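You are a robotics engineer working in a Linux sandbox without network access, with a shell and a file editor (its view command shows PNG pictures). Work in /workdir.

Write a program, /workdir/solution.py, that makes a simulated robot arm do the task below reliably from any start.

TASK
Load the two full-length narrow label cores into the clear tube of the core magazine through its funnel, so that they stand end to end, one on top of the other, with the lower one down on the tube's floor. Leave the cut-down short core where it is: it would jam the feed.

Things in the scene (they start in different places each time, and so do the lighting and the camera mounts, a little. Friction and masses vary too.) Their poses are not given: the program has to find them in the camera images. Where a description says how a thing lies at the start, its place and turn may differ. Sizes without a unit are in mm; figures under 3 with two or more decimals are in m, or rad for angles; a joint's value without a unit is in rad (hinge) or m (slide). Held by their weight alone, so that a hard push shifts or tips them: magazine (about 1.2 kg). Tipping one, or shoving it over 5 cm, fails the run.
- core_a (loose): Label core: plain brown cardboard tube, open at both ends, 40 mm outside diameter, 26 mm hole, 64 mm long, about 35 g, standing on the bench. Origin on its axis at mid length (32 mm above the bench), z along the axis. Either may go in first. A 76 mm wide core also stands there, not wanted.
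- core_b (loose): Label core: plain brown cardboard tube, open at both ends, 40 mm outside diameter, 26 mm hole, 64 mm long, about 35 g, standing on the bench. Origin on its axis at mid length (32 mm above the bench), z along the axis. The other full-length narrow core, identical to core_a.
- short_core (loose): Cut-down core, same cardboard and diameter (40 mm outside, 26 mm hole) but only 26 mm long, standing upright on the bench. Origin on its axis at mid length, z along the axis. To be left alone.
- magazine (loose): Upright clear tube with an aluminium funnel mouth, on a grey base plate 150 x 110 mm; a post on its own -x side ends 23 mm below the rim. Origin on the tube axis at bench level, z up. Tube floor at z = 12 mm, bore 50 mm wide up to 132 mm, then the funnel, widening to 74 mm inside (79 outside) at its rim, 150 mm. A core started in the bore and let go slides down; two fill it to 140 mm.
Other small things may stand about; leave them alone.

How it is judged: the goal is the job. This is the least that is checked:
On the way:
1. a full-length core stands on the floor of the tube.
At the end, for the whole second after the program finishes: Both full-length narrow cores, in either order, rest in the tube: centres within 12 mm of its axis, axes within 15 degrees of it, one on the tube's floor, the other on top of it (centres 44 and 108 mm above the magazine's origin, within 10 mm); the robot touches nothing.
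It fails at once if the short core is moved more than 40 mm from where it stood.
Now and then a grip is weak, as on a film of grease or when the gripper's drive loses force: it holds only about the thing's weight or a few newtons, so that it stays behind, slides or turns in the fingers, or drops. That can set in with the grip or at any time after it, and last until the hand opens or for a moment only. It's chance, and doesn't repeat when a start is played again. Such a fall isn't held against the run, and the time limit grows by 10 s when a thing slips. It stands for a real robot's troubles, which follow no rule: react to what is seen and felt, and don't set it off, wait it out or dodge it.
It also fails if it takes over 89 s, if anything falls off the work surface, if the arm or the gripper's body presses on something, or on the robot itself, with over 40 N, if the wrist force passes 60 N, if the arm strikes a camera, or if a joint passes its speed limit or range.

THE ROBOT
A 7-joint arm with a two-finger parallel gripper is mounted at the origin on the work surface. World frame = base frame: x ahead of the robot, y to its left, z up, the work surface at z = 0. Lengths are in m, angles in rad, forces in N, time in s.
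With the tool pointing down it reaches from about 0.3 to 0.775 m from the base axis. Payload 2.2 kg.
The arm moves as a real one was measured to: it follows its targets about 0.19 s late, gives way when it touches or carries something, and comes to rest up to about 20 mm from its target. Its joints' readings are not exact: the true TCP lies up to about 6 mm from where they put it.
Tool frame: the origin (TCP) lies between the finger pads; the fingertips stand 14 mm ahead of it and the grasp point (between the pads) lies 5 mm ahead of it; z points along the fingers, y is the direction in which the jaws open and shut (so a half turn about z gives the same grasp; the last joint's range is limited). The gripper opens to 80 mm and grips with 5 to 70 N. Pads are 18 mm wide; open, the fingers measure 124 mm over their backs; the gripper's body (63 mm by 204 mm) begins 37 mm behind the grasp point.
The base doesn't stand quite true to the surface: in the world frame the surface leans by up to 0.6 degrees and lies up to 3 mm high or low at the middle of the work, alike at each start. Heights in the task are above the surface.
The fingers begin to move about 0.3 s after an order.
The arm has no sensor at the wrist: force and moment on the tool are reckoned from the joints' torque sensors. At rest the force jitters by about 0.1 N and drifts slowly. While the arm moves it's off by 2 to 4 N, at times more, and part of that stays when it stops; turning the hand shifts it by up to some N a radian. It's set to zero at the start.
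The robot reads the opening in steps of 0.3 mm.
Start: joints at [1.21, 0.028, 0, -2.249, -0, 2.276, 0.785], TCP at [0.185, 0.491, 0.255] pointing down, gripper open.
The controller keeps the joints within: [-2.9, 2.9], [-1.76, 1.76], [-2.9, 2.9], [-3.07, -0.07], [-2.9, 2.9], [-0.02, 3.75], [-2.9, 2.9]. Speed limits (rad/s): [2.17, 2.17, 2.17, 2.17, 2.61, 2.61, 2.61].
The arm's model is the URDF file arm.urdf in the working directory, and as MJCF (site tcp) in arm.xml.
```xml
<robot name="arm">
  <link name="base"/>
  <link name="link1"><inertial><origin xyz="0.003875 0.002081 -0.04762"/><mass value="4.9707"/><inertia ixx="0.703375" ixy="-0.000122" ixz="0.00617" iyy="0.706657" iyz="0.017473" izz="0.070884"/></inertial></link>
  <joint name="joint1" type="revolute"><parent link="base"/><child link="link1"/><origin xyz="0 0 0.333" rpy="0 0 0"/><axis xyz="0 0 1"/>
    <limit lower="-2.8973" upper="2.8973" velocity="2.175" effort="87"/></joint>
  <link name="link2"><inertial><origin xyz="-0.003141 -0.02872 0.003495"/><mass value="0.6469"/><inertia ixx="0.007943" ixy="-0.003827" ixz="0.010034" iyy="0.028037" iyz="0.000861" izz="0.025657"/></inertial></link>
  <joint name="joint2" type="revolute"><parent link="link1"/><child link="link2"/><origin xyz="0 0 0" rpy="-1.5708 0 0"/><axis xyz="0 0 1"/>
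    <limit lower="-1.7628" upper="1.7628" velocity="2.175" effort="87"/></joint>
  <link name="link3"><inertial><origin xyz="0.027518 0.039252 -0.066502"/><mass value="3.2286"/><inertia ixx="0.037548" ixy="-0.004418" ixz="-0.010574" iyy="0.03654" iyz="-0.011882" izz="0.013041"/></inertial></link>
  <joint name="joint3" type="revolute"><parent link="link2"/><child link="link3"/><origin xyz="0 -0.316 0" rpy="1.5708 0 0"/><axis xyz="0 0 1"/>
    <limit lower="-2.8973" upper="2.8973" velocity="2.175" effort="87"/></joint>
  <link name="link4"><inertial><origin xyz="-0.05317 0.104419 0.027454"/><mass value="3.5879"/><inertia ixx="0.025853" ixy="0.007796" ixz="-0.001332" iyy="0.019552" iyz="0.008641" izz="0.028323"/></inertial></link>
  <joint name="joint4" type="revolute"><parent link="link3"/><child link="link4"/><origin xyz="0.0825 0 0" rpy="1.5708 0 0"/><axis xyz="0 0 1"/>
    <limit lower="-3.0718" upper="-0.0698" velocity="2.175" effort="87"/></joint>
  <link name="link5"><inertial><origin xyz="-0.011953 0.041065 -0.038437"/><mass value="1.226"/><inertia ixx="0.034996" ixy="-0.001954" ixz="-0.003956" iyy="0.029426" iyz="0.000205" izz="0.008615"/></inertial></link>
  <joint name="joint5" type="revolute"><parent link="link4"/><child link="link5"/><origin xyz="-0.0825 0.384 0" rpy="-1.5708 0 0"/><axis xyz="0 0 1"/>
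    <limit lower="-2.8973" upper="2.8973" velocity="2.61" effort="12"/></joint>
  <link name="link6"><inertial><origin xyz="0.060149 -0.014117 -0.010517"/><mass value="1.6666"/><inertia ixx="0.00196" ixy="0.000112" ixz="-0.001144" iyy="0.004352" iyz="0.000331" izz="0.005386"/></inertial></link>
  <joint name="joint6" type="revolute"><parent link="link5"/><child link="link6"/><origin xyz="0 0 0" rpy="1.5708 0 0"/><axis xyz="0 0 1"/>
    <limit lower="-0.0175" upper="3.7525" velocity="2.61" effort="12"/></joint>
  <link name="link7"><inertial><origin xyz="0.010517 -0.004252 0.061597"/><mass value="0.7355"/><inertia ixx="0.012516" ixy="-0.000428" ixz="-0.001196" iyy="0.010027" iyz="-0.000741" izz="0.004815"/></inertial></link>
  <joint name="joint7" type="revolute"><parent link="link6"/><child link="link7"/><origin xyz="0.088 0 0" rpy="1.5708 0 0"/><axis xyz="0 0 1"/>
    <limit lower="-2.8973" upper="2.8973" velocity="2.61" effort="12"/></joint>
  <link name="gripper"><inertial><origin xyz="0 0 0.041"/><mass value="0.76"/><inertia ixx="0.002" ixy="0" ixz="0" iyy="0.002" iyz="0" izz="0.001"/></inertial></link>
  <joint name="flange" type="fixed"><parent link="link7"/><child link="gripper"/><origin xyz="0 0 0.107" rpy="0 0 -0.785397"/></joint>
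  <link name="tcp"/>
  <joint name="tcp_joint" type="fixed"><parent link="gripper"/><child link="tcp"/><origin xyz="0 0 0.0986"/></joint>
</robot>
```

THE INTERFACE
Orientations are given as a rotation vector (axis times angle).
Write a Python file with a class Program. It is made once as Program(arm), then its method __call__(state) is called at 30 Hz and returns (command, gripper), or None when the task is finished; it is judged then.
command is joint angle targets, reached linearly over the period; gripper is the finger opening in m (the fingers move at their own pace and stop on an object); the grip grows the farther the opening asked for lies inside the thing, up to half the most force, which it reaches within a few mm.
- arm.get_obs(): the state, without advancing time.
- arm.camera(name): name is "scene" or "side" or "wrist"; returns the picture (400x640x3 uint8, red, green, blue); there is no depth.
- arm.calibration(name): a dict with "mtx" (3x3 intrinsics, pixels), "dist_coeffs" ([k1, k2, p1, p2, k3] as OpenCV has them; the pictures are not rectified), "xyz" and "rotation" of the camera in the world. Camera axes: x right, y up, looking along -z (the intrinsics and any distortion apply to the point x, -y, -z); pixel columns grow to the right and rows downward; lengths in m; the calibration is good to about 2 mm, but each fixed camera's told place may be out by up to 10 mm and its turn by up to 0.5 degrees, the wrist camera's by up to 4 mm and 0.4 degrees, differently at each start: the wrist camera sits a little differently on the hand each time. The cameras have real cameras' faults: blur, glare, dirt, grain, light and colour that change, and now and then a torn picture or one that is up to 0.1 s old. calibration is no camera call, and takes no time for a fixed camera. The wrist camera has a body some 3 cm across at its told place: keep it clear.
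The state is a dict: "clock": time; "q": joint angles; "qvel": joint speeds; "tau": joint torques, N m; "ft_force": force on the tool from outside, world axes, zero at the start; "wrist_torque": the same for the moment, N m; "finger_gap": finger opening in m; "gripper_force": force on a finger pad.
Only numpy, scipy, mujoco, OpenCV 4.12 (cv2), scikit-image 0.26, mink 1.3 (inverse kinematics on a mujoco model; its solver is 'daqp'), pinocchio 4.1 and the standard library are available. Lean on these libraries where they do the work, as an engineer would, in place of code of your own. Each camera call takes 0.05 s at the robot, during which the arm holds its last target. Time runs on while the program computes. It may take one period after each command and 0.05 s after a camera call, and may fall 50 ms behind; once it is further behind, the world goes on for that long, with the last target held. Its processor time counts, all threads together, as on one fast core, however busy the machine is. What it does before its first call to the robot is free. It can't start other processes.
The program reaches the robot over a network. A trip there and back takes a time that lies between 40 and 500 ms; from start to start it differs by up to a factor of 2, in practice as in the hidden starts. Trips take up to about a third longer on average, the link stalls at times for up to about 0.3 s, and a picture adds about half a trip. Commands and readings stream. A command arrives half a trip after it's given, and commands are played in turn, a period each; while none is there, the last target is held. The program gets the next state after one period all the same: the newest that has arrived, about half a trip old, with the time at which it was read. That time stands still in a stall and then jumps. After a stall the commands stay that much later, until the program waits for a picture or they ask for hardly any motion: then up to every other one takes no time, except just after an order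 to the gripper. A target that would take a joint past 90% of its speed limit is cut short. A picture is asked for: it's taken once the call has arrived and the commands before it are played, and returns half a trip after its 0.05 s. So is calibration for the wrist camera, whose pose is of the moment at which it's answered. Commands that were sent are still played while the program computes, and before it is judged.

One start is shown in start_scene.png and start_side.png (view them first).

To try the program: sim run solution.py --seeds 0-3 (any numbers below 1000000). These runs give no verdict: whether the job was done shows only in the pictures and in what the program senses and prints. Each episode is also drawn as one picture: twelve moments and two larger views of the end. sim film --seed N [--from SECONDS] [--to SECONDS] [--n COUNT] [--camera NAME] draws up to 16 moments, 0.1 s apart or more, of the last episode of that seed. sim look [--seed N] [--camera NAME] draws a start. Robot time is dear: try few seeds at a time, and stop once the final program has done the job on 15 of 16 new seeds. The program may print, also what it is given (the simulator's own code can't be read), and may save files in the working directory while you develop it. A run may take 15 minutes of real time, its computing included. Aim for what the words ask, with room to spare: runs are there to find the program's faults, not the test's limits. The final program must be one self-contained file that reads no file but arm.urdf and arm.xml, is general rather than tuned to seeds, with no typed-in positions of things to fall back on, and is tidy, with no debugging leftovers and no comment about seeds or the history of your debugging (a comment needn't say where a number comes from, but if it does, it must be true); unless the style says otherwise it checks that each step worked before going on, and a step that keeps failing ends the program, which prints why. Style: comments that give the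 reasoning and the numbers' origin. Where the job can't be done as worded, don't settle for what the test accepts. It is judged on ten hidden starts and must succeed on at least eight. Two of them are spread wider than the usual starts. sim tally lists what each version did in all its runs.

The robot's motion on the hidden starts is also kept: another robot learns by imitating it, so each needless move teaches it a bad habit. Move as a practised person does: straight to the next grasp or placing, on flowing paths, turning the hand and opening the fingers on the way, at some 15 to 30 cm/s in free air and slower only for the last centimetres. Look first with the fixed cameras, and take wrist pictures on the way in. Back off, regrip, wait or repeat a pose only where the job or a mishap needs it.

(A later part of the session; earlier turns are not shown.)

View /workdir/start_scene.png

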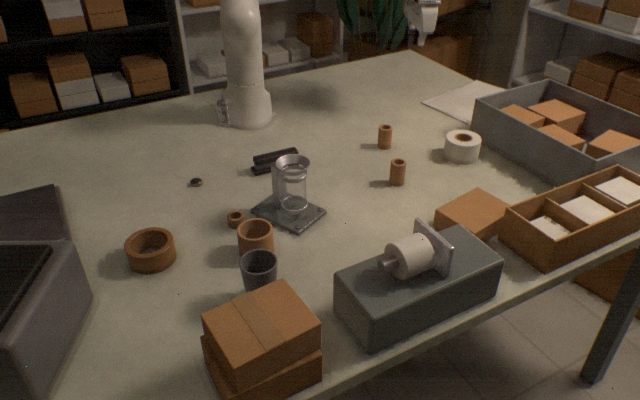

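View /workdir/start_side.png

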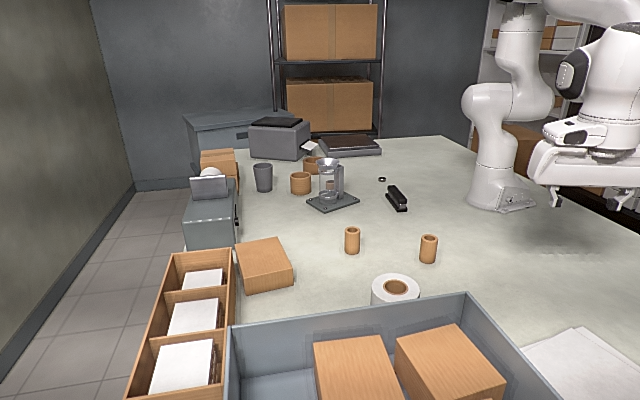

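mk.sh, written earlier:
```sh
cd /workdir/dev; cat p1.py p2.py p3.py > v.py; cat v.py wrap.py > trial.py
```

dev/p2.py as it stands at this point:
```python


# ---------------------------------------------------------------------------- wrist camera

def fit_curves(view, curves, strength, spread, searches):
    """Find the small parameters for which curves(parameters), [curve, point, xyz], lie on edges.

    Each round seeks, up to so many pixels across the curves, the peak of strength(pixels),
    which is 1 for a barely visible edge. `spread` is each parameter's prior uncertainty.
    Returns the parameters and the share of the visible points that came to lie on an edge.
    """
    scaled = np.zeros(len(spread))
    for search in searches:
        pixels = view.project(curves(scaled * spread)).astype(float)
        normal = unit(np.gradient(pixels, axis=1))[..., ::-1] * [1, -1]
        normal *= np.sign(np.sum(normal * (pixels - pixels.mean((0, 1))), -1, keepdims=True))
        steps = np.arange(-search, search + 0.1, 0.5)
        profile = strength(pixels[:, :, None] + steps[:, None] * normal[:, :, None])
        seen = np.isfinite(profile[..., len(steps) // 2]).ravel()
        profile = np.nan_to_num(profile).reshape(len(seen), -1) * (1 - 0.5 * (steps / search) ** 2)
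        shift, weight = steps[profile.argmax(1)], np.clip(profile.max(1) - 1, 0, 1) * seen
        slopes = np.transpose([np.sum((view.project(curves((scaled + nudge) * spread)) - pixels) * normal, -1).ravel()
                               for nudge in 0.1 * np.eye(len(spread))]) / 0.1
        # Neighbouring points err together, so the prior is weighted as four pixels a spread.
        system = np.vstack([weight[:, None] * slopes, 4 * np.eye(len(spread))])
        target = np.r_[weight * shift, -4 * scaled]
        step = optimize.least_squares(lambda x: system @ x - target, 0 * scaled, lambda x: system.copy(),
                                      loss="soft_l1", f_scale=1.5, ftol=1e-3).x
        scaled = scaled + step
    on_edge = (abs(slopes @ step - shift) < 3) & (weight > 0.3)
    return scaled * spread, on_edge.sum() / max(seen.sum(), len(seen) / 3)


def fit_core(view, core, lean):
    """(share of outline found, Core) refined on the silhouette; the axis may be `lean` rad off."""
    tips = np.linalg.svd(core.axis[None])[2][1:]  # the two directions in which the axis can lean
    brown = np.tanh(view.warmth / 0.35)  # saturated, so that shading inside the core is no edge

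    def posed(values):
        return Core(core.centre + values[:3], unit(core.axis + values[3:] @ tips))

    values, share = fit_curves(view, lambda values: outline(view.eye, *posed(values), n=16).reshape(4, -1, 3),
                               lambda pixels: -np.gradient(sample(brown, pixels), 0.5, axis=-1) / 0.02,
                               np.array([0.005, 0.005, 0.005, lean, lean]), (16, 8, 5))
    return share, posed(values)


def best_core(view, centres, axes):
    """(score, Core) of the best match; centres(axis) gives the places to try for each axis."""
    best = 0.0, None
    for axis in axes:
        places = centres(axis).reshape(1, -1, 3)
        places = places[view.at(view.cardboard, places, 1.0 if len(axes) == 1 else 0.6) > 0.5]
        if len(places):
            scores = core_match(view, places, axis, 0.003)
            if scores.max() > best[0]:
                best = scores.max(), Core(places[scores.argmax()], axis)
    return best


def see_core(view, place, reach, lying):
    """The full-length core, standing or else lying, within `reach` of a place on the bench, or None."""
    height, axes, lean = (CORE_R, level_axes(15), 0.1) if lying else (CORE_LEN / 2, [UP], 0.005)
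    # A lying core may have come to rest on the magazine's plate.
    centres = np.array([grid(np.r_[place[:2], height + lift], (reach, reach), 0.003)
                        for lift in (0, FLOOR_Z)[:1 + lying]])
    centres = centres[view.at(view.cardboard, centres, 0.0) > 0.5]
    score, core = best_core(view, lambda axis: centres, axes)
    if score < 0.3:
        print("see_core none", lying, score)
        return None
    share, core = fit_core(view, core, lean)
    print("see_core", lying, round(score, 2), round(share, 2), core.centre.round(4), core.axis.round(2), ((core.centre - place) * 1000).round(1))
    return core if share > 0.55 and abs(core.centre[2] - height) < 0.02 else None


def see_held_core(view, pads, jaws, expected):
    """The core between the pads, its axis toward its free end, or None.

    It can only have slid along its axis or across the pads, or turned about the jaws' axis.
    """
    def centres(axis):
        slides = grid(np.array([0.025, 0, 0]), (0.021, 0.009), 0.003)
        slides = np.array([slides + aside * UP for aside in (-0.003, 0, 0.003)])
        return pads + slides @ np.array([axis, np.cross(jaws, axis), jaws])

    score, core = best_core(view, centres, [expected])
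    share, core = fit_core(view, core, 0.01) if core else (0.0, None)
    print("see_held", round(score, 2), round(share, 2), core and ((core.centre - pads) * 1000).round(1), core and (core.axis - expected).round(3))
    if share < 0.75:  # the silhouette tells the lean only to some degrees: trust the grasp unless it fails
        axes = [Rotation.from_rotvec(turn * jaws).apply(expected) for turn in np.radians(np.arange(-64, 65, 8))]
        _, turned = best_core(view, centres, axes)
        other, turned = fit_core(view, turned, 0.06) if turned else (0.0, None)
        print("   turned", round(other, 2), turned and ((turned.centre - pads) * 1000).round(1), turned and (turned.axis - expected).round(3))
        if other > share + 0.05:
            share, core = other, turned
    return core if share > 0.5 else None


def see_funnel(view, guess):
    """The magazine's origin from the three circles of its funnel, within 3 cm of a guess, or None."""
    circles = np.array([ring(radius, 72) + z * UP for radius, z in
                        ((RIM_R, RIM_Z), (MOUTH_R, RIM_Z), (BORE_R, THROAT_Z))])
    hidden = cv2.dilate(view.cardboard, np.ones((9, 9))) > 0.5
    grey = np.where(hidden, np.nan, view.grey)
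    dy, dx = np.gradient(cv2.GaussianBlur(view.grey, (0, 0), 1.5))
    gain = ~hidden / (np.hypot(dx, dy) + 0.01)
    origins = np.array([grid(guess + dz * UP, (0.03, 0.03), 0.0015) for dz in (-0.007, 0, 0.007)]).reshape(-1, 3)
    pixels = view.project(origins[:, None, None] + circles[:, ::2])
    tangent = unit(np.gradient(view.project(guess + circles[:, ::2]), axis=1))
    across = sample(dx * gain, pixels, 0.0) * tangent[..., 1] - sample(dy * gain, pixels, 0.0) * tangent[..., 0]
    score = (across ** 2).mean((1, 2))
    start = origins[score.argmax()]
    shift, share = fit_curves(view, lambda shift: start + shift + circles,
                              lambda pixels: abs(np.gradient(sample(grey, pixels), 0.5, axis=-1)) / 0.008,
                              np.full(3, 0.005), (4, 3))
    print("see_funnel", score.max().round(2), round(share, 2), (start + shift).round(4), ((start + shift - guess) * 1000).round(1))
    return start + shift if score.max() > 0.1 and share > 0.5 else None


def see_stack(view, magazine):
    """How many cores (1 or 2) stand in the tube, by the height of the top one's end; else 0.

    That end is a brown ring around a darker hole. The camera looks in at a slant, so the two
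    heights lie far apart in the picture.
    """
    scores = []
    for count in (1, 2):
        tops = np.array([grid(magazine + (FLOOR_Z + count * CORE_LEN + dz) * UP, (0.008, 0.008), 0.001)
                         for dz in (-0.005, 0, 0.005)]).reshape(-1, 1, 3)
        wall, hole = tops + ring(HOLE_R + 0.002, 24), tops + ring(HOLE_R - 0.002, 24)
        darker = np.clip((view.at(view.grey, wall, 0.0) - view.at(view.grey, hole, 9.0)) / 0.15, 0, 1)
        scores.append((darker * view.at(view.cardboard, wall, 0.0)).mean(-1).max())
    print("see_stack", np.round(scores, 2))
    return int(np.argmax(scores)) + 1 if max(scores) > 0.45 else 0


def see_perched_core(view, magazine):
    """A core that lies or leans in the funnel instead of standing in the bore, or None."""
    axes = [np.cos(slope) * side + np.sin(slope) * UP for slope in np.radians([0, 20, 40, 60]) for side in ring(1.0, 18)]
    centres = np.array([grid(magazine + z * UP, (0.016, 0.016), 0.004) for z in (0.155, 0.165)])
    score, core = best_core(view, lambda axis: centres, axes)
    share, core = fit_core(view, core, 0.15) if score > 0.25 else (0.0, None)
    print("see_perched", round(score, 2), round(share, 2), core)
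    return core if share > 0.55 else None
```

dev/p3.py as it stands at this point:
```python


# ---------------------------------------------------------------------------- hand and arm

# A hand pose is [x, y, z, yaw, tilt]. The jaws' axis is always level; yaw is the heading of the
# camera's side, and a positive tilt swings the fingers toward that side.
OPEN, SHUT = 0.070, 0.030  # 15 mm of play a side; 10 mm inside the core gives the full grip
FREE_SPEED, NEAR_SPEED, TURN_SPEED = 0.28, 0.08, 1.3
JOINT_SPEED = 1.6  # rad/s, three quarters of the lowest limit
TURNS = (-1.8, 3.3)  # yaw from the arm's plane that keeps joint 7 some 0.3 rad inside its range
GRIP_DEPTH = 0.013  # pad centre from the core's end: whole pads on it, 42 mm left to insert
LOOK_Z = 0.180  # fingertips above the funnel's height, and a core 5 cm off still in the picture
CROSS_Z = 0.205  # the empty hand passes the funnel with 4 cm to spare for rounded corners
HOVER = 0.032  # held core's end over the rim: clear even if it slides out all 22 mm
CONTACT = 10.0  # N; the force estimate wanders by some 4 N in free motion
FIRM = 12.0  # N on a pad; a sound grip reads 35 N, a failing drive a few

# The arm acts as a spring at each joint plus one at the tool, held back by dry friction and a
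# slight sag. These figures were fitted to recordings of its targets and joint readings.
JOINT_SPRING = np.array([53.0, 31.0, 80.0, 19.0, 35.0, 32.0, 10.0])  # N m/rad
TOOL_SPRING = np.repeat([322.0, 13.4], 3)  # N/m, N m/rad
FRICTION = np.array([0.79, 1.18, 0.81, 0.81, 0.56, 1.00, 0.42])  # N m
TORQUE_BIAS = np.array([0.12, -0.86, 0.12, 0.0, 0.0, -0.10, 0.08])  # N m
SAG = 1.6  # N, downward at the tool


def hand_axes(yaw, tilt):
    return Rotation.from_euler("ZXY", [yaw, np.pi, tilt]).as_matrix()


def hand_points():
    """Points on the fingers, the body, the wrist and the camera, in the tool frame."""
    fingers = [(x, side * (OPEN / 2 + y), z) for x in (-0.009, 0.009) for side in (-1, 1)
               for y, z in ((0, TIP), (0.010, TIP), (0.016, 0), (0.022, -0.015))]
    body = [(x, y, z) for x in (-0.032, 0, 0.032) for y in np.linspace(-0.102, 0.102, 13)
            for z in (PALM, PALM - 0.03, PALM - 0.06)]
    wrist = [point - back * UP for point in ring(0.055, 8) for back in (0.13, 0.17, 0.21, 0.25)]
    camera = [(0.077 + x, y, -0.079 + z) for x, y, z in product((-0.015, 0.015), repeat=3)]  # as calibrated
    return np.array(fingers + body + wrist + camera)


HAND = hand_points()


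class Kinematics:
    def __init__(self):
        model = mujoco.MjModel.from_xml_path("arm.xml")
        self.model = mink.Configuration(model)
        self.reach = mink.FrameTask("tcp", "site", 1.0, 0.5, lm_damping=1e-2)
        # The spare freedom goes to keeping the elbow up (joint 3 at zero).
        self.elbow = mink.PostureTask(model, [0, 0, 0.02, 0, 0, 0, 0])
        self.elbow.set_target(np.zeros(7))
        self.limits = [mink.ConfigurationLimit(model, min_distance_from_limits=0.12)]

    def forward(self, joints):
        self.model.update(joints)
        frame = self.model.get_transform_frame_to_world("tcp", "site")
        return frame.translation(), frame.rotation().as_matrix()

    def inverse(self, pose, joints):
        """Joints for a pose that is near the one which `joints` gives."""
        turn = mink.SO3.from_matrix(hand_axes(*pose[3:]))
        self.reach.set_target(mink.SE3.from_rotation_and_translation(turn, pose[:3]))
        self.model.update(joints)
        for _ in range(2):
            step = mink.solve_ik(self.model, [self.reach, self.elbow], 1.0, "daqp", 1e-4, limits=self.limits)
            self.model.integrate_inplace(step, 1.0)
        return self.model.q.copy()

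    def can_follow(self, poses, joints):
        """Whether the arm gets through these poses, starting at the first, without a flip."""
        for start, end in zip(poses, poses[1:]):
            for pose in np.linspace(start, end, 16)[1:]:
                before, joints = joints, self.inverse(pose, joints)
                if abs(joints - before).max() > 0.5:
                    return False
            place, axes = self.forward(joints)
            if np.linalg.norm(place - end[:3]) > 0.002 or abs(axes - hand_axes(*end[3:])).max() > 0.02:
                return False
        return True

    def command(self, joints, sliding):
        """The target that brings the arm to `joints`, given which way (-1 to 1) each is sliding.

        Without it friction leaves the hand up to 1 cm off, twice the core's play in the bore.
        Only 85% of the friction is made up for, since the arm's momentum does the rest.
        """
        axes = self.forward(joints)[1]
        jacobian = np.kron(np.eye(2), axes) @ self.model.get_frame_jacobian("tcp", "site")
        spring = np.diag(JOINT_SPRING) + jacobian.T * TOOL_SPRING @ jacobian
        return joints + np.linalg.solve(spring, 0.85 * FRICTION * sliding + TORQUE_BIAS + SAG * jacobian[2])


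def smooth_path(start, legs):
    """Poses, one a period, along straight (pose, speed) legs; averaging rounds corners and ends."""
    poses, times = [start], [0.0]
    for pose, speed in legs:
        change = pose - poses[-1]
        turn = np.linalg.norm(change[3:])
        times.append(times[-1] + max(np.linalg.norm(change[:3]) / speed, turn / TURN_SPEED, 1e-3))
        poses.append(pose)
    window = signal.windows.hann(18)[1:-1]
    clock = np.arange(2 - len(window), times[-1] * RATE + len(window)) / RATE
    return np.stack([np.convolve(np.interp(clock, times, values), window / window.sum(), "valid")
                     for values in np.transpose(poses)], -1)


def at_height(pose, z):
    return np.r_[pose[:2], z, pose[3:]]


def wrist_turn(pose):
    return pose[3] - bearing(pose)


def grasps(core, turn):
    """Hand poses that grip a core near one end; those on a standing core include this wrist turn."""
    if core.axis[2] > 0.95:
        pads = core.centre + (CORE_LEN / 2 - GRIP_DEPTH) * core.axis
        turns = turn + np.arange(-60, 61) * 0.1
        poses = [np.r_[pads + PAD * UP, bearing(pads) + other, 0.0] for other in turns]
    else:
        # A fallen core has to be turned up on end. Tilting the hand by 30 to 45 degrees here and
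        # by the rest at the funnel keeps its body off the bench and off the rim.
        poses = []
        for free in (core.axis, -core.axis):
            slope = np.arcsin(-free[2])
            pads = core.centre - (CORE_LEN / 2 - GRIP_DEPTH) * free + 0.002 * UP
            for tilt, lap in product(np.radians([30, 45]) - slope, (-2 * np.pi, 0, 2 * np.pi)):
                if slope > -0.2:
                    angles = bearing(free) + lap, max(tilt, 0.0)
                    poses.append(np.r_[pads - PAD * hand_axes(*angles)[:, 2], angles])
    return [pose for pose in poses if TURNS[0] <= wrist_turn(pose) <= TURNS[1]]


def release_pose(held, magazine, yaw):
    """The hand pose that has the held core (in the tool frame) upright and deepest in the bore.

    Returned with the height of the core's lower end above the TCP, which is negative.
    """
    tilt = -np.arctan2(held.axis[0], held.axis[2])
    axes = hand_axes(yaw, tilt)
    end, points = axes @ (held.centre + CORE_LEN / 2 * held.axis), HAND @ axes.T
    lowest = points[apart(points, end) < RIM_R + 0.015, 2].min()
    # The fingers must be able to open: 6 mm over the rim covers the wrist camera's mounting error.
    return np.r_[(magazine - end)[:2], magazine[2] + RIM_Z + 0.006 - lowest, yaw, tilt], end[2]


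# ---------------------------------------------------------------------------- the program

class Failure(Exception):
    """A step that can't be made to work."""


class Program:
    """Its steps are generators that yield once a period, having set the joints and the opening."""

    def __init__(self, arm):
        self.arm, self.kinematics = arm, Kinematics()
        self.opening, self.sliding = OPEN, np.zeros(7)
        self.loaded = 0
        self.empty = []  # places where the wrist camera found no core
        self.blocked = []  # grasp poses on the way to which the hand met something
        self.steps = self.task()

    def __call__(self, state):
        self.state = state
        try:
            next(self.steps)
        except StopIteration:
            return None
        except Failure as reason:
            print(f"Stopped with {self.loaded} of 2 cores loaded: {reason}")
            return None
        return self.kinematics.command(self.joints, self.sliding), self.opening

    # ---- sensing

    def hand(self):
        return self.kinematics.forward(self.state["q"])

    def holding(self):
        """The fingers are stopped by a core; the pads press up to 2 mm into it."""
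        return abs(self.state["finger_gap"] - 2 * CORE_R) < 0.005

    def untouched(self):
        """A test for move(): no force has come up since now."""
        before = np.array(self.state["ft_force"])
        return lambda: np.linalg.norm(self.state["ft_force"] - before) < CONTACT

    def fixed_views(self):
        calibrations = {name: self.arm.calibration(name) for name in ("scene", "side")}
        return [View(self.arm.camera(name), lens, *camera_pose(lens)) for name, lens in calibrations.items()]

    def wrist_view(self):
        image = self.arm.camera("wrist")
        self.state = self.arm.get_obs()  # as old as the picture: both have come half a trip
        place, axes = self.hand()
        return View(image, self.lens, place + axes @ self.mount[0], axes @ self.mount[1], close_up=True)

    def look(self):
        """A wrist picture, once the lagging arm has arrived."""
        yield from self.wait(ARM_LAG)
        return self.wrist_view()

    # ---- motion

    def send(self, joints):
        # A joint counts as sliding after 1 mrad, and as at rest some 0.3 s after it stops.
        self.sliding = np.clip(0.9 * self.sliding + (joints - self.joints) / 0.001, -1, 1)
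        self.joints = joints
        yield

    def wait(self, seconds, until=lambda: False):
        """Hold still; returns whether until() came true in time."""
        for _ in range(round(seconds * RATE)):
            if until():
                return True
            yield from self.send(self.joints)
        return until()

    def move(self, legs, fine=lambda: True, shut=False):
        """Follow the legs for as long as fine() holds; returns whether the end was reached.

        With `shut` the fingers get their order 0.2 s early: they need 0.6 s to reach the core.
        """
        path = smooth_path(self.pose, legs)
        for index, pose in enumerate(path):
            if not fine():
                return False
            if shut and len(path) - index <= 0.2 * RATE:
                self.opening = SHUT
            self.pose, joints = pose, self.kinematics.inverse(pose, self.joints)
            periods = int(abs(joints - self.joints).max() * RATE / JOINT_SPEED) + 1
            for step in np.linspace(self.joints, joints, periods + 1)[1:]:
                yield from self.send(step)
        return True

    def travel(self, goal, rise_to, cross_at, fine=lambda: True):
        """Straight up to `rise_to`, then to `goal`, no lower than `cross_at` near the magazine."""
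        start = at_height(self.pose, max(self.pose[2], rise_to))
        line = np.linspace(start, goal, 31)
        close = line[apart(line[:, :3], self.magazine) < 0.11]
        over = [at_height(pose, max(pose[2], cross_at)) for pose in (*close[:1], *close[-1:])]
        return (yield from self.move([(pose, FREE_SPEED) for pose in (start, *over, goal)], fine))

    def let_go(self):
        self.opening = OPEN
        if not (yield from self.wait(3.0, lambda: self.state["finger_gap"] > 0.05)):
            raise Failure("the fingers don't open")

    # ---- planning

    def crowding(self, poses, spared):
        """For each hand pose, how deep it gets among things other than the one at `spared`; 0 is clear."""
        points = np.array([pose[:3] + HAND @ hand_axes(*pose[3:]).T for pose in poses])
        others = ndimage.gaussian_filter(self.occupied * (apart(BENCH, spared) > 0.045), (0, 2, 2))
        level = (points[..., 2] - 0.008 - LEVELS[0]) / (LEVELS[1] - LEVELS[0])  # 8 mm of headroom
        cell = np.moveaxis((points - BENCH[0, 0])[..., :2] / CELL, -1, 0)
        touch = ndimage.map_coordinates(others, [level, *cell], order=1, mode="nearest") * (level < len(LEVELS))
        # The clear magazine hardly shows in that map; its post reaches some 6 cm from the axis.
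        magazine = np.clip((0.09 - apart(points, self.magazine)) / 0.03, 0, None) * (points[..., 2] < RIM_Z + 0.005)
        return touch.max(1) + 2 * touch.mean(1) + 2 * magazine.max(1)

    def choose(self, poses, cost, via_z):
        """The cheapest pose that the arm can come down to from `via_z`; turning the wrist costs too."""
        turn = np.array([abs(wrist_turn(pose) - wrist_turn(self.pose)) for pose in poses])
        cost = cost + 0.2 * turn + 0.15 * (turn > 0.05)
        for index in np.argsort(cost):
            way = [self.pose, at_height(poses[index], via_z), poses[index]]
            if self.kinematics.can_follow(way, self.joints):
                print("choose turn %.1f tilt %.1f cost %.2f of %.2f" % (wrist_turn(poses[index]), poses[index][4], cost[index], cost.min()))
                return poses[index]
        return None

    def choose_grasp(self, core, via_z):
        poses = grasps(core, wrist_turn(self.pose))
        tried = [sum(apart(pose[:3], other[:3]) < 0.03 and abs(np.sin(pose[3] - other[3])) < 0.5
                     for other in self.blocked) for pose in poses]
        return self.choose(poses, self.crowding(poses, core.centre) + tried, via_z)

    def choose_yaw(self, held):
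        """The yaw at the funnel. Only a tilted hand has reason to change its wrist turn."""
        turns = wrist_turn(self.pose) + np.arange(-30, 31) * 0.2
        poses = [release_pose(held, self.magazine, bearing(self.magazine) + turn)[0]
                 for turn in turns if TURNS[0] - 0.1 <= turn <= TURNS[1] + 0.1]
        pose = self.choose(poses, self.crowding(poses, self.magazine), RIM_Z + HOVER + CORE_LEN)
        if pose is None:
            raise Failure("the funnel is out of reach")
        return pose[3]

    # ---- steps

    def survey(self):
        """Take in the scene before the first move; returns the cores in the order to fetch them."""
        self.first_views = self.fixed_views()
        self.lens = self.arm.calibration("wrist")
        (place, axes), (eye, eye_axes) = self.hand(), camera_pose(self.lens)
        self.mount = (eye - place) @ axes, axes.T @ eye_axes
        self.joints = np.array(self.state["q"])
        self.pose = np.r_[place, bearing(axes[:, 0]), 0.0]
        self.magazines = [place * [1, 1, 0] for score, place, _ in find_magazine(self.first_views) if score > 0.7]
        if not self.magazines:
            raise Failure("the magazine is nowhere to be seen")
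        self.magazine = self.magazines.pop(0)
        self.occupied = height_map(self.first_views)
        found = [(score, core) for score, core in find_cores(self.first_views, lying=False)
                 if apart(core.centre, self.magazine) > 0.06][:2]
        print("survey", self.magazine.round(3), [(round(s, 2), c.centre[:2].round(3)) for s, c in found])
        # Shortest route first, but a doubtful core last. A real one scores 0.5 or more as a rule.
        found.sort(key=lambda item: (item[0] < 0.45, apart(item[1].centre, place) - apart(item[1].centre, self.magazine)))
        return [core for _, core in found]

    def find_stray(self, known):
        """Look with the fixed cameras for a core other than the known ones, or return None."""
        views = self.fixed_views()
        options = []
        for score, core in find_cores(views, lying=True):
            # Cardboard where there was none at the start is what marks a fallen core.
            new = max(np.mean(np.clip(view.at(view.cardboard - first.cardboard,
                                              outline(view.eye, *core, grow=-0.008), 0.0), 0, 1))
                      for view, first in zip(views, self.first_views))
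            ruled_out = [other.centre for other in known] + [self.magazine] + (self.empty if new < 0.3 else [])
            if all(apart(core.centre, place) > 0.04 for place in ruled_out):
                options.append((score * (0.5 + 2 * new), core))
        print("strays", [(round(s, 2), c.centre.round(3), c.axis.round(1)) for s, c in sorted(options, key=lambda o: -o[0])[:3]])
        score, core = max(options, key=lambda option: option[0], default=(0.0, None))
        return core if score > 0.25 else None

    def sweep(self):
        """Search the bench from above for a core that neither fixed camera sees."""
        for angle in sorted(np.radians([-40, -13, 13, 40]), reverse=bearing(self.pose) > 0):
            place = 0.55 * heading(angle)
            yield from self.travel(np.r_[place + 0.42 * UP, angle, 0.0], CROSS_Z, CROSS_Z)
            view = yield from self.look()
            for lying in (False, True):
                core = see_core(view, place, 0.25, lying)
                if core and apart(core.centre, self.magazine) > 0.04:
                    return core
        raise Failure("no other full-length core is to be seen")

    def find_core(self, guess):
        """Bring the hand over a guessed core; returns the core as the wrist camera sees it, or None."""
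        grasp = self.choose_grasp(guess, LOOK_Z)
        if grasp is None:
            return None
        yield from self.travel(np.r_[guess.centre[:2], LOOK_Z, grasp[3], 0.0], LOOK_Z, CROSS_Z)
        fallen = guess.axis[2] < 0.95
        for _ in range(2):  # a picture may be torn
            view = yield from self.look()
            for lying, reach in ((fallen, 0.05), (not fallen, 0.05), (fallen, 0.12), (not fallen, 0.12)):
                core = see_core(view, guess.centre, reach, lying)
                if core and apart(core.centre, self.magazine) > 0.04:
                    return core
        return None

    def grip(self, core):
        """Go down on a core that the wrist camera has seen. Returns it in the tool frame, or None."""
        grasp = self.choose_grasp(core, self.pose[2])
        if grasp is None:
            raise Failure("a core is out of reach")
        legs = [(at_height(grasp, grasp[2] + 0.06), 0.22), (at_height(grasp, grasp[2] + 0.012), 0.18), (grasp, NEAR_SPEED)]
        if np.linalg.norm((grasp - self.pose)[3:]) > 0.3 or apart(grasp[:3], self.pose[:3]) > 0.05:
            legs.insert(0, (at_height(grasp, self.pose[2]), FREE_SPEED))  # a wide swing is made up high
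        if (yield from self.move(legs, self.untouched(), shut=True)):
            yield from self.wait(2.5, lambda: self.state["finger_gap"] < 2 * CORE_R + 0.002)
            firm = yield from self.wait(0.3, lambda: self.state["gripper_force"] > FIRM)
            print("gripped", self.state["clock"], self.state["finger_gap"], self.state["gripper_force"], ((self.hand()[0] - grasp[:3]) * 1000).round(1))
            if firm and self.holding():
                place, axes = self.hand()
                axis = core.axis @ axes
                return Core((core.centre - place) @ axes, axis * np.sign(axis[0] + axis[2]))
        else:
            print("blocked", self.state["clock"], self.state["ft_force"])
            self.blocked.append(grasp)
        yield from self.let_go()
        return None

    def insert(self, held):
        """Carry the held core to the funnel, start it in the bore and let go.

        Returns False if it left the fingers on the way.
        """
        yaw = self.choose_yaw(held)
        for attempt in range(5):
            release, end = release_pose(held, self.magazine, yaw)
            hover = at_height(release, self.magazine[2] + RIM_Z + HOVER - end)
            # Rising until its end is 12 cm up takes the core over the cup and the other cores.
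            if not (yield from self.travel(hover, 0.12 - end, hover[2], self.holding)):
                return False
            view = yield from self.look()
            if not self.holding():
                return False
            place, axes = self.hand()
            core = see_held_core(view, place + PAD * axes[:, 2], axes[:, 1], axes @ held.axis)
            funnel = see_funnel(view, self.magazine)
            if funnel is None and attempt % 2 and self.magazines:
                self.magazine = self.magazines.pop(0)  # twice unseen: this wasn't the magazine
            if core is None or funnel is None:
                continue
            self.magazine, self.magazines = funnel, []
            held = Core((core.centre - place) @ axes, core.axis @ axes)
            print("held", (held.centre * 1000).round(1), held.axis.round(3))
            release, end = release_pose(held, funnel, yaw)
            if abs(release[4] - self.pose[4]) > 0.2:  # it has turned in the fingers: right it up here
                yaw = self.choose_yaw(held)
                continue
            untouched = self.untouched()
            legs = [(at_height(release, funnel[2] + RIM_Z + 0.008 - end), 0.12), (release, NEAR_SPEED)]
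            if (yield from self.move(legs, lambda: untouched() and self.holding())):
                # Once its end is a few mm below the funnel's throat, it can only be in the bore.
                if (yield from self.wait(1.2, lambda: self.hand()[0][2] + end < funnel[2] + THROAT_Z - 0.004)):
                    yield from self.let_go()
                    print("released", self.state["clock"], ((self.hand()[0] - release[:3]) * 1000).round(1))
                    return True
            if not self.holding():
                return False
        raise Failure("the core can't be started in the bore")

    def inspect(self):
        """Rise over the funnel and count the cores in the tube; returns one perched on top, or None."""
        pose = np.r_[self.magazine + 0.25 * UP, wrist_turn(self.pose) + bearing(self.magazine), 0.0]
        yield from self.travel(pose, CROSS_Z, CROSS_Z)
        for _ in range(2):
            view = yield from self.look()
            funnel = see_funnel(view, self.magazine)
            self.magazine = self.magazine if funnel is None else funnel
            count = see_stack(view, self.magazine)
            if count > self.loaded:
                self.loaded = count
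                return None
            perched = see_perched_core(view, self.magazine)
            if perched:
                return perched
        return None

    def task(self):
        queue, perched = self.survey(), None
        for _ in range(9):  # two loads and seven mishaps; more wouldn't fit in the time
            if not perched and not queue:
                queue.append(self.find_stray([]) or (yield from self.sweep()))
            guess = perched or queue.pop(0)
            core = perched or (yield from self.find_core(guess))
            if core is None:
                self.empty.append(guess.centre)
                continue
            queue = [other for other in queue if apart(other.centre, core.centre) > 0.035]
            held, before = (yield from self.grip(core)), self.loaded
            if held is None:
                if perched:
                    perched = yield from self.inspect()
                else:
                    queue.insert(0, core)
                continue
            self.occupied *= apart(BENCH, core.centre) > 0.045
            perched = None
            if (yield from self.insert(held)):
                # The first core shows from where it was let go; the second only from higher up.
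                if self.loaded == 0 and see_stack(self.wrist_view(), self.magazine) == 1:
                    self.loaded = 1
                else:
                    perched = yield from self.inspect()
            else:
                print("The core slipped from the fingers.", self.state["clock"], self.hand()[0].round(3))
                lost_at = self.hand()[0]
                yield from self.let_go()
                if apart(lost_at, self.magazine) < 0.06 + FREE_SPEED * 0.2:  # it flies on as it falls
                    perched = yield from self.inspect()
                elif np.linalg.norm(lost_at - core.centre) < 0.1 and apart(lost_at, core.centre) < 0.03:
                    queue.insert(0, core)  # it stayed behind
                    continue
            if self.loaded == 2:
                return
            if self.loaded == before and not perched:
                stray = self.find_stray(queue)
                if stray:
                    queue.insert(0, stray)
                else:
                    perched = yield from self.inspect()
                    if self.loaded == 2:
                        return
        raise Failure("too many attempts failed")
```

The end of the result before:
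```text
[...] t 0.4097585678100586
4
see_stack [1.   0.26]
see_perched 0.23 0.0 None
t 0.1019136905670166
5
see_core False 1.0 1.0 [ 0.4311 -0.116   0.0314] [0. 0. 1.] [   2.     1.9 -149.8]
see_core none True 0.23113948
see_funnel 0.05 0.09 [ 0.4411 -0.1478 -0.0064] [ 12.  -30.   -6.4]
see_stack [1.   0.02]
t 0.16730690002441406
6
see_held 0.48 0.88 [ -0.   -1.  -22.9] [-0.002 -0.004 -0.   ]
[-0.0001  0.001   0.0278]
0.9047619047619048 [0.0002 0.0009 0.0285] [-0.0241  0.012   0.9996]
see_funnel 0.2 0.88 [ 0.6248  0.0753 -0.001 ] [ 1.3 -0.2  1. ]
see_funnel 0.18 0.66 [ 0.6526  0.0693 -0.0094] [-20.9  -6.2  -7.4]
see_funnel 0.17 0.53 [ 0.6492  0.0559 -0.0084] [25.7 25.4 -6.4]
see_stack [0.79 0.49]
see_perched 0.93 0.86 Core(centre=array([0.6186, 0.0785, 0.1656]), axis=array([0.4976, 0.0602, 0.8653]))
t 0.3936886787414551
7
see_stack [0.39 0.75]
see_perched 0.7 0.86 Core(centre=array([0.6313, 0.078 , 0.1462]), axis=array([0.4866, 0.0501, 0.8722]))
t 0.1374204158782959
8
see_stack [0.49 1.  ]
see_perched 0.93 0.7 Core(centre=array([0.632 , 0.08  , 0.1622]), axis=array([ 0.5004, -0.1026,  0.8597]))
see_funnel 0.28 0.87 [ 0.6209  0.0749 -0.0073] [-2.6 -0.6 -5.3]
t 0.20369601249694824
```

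```bash
cd /workdir/dev; python - <<'E'
s=open('p2.py').read()
s=s.replace('def see_funnel(view, guess):','def see_funnel(view, guess, reach=0.03):').replace("within 3 cm of a guess","within `reach` of a guess").replace("(0.03, 0.03), 0.0015","(reach, reach), 0.0015")
s=s.replace("score.max() > 0.1 and share > 0.5","score.max() > 0.1 and share > 0.7").replace("max(scores) > 0.45","max(scores) > 0.6")
open('p2.py','w').write(s)
s=open('p3.py').read()
s=s.replace("""            funnel = see_funnel(view, self.magazine)
            if funnel is None and""","""            funnel = see_funnel(view, self.magazine, 0.06 if attempt else 0.03)
            if funnel is None and""")
open('p3.py','w').write(s)
E
sh mk.sh; cd ..; sim run dev/trial.py --seeds 1-4
```

```text
seed 1: ran (26.71 s, 0.94 s of it while the program computed)
  peaks (forces smoothed over 0.04 s; joint_speed as a share of its limit): {'wrist_N': 1.85, 'joint_speed': 0.55}
  printed:
    survey [ 0.489 -0.064  0.   ] [(1.74, array([0.609, 0.188])), (0.99, array([ 0.46 , -0.304]))]
    choose turn -0.0 tilt 0.0 cost 0.26 of 0.26
    see_core False 1.0 1.0 [0.6057 0.1899 0.0303] [0. 0. 1.] [-3.2  2.3 -1.7]
    choose turn -0.0 tilt 0.0 cost 0.26 of 0.26
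    gripped 5.5583 0.038528 34.977198243141174 [-0.9 -0.5 -2.3]
    choose turn 0.0 tilt -0.0 cost 0.35 of 0.35
    see_held 0.49 1.0 [  3.8   2.4 -11.1] [-0.001  0.001 -0.   ]
    see_funnel 0.37 0.99 [ 4.884e-01 -6.050e-02  1.000e-04] [-0.3  3.2  0.1]
    held [ 3.5 -2.8 16.1] [0.    0.003 1.   ]
    released 9.9667 [-2.2 -2.  -1.7]
    see_stack [0.47 0.14]
    see_funnel 0.42 0.99 [ 4.884e-01 -6.150e-02 -2.000e-04] [-0.1 -1.  -0.2]
    see_stack [0.53 0.17]
    see_perched 0.01 0.0 None
    see_funnel 0.48 1.0 [ 0.4883 -0.0614 -0.0005] [-0.1  0.1 -0.3]
    see_stack [0.53 0.17]
    see_perched 0.01 0.0 None
    strays [(np.float32(1.85), array([ 0.476, -0.14 ,  0.02 ]), array([0.2, 1. , 0. ])), (np.float32(0.67), array([ 0.448, -0.04 ,  0.02 ]), array([-0.9,  0.3,  0. ])), (np.float32(0.54), array([ 0.476, -0.14 ,  0.032]), array([0., 0., 1.]))]
    choose turn 1.7 tilt 0.8 cost 1.32 of 1.32
    see_core none True 0.023703706
    see_core none False 0.06297763
    see_core none True 0.040679082
    see_core none False 0.058228746
    see_core none True 0.023703706
    see_core none False 0.06758567
    see_core none True 0.040679082
    see_core none False 0.057804674
    choose turn 0.8 tilt 0.0 cost 0.39 of 0.39
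    see_core False 1.0 1.0 [ 0.4471 -0.3     0.0306] [0. 0. 1.] [-12.9   4.   -1.4]
    choose turn 0.8 tilt 0.0 cost 0.17 of 0.17
    gripped 19.45 0.038528 34.84314920189718 [-1.1 -0.4 -2.3]
    choose turn 0.8 tilt -0.0 cost 0.25 of 0.25
    see_held 0.48 0.95 [ 2.8  5.8 -9.3] [ 0.001 -0.005  0.   ]
    see_funnel 0.28 1.0 [ 4.864e-01 -6.280e-02 -1.000e-04] [-1.8 -1.3  0.4]
    held [ 5.7 -2.9 14.3] [-0.002  0.008  1.   ]
    released 23.7417 [-1.8  0.2 -1.6]
    see_stack [0.6 0.9]
    see_funnel 0.35 0.98 [ 0.4856 -0.063  -0.0013] [-0.9 -0.2 -1.2]
    see_stack [0.64 1.  ]
    key 591423
seed 2: ran (24.27 s, 0.58 s of it while the program computed)
  peaks (forces smoothed over 0.04 s; joint_speed as a share of its limit): {'wrist_N': 1.88, 'joint_speed': 0.33}
  printed:
    survey [0.58  0.042 0.   ] [(0.82, array([ 0.536, -0.232])), (0.81, array([ 0.654, -0.251]))]
    choose turn -0.0 tilt 0.0 cost 0.38 of 0.38
    see_core False 0.94 1.0 [ 0.5282 -0.2403  0.0304] [0.   0.01 1.  ] [-7.8 -8.3 -1.6]
    choose turn -0.0 tilt 0.0 cost 0.28 of 0.28
    gripped 6.6583 0.039431 35.00461091694888 [-1.5 -1.3 -2.3]
    choose turn 0.0 tilt -0.0 cost 0.26 of 0.26
    see_held 0.55 1.0 [  2.1   0.3 -12.5] [ 0.    -0.006  0.   ]
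    see_funnel 0.26 0.99 [5.726e-01 3.030e-02 4.000e-04] [ -7.7 -12.    0.4]
    held [ 2.1 -0.2 17.5] [0.003 0.01  1.   ]
    released 11.1917 [-1.6  0.  -1.9]
    see_stack [0.56 0.17]
    see_funnel 0.4 0.98 [ 0.572   0.0306 -0.0008] [-0.5  0.3 -1.2]
    see_stack [0.84 0.21]
    choose turn 0.0 tilt 0.0 cost 0.56 of 0.56
    see_core False 0.98 1.0 [ 0.6416 -0.2687  0.0316] [0.   0.01 1.  ] [-12.1 -17.7  -0.4]
    choose turn 0.0 tilt 0.0 cost 0.61 of 0.61
    gripped 16.95 0.03913 34.961375783896074 [-1.8 -1.9 -2.2]
    choose turn 0.0 tilt -0.0 cost 0.26 of 0.26
    see_held 0.51 1.0 [  1.9   0.3 -12.7] [-0.    -0.004  0.   ]
    see_funnel 0.29 0.98 [ 0.572   0.0305 -0.0007] [-0.1 -0.1  0.1]
    held [ 1.9 -0.1 17.7] [0.003 0.012 1.   ]
    released 21.5333 [-1.6  1.1 -2. ]
    see_funnel 0.37 0.94 [ 0.5681  0.0292 -0.0074] [-3.9 -1.3 -6.7]
    see_stack [0.44 1.  ]
    key 844229
seed 3: ran (22.95 s, 0.51 s of it while the program computed)
  peaks (forces smoothed over 0.04 s; joint_speed as a share of its limit): {'wrist_N': 1.76, 'joint_speed': 0.29}
  printed:
    survey [0.609 0.062 0.   ] [(1.51, array([0.491, 0.221])), (0.54, array([ 0.532, -0.236]))]
    choose turn -0.0 tilt 0.0 cost 0.35 of 0.35
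    see_core False 0.7 1.0 [0.4917 0.2228 0.0301] [0. 0. 1.] [ 0.3  1.4 -1.9]
    choose turn -0.0 tilt 0.0 cost 0.32 of 0.32
    gripped 5.3083 0.039431 34.015896186756436 [-0.7 -0.9 -2. ]
    choose turn 0.0 tilt -0.0 cost 0.12 of 0.12
    see_held 0.51 0.97 [  2.3   0.5 -12.8] [-0.001 -0.001 -0.   ]
    see_funnel 0.27 0.99 [0.6084 0.0591 0.0013] [-0.4 -2.8  1.3]
    held [ 2.3 -0.3 17.8] [0.002 0.002 1.   ]
    released 9.5917 [-1.2 -0.5 -1.8]
    see_stack [0.54 0.14]
    see_funnel 0.46 0.99 [ 0.6075  0.0583 -0.0009] [-0.9 -0.7 -2.2]
    see_stack [0.88 0.24]
    choose turn 0.0 tilt 0.0 cost 0.16 of 0.16
    see_core False 1.0 1.0 [ 0.5247 -0.236   0.0313] [0. 0. 1.] [-7.3 -0.  -0.7]
    choose turn 0.0 tilt 0.0 cost 0.15 of 0.15
    gripped 15.45 0.038528 34.97647977608722 [-0.7  0.2 -2.2]
    choose turn 0.0 tilt -0.0 cost 0.11 of 0.11
    see_held 0.5 0.97 [  2.6   0.5 -11.5] [-0.  0. -0.]
    see_funnel 0.27 0.98 [0.6084 0.0573 0.0013] [ 0.9 -1.1  2.2]
    held [ 2.7 -0.3 16.5] [0.002 0.002 1.   ]
    released 20.1667 [-1.3 -0.1 -2. ]
    see_funnel 0.44 0.99 [ 0.6072  0.0583 -0.0015] [-1.2  1.  -2.8]
    see_stack [0.47 1.  ]
    key 957010
seed 4: ran (22.67 s, 0.61 s of it while the program computed)
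  peaks (forces smoothed over 0.04 s; joint_speed as a share of its limit): {'wrist_N': 9.4, 'joint_speed': 0.36}
  printed:
    survey [ 0.582 -0.082  0.   ] [(1.47, array([ 0.446, -0.168])), (1.14, array([ 0.611, -0.264]))]
    choose turn 0.2 tilt 0.0 cost 0.84 of 0.84
    see_core False 1.0 1.0 [ 0.4471 -0.1706  0.026 ] [0. 0. 1.] [ 1.1 -3.  -6. ]
    choose turn 0.3 tilt 0.0 cost 0.73 of 0.73
    gripped 6.4417 0.039431 21.368562127377295 [-0.7 -0.  -2.1]
    choose turn 0.3 tilt -0.0 cost 0.37 of 0.37
    see_held 0.45 0.89 [  2.7   1.  -11.6] [-0.001 -0.    -0.   ]
    see_funnel 0.31 0.98 [ 0.5876 -0.085  -0.007 ] [ 5.4 -2.7 -7. ]
    held [ 2.8 -0.5 16.6] [0.001 0.003 1.   ]
    released 10.6167 [-0.2  1.8  1.2]
    see_stack [0.47 0.08]
    see_funnel 0.46 1.0 [ 0.5904 -0.0956 -0.0049] [  2.8 -10.6   2.1]
    see_stack [0.97 0.29]
    choose turn -0.3 tilt 0.0 cost 0.35 of 0.35
    see_core False 1.0 1.0 [ 0.6154 -0.2703  0.0284] [0. 0. 1.] [ 4.8 -6.2 -3.6]
    choose turn -0.3 tilt 0.0 cost 0.09 of 0.09
    gripped 15.8333 0.03913 34.98790374607779 [-1.3 -0.4 -2.4]
    choose turn -0.3 tilt 0.0 cost 3.79 of 3.79
    see_held 0.41 0.86 [  0.8  -0.3 -13.3] [ 0.001  0.    -0.   ]
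    see_funnel 0.3 0.89 [ 0.5916 -0.0982 -0.0053] [ 1.2 -2.7 -0.3]
    held [ 0.9 -0.1 18.3] [0.    0.003 1.   ]
    released 19.9583 [-0.2  2.5  0.2]
    see_funnel 0.44 0.96 [ 0.586  -0.1072 -0.0056] [-5.6 -8.9 -0.3]
    see_stack [0.63 1.  ]
    key 581673
seed 1 drawn, picture: /workdir/pics/film_30_1.png
seed 2 drawn, picture: /workdir/pics/film_30_2.png
seed 3 drawn, picture: /workdir/pics/film_30_3.png
seed 4 drawn, picture: /workdir/pics/film_30_4.png
4 run
```

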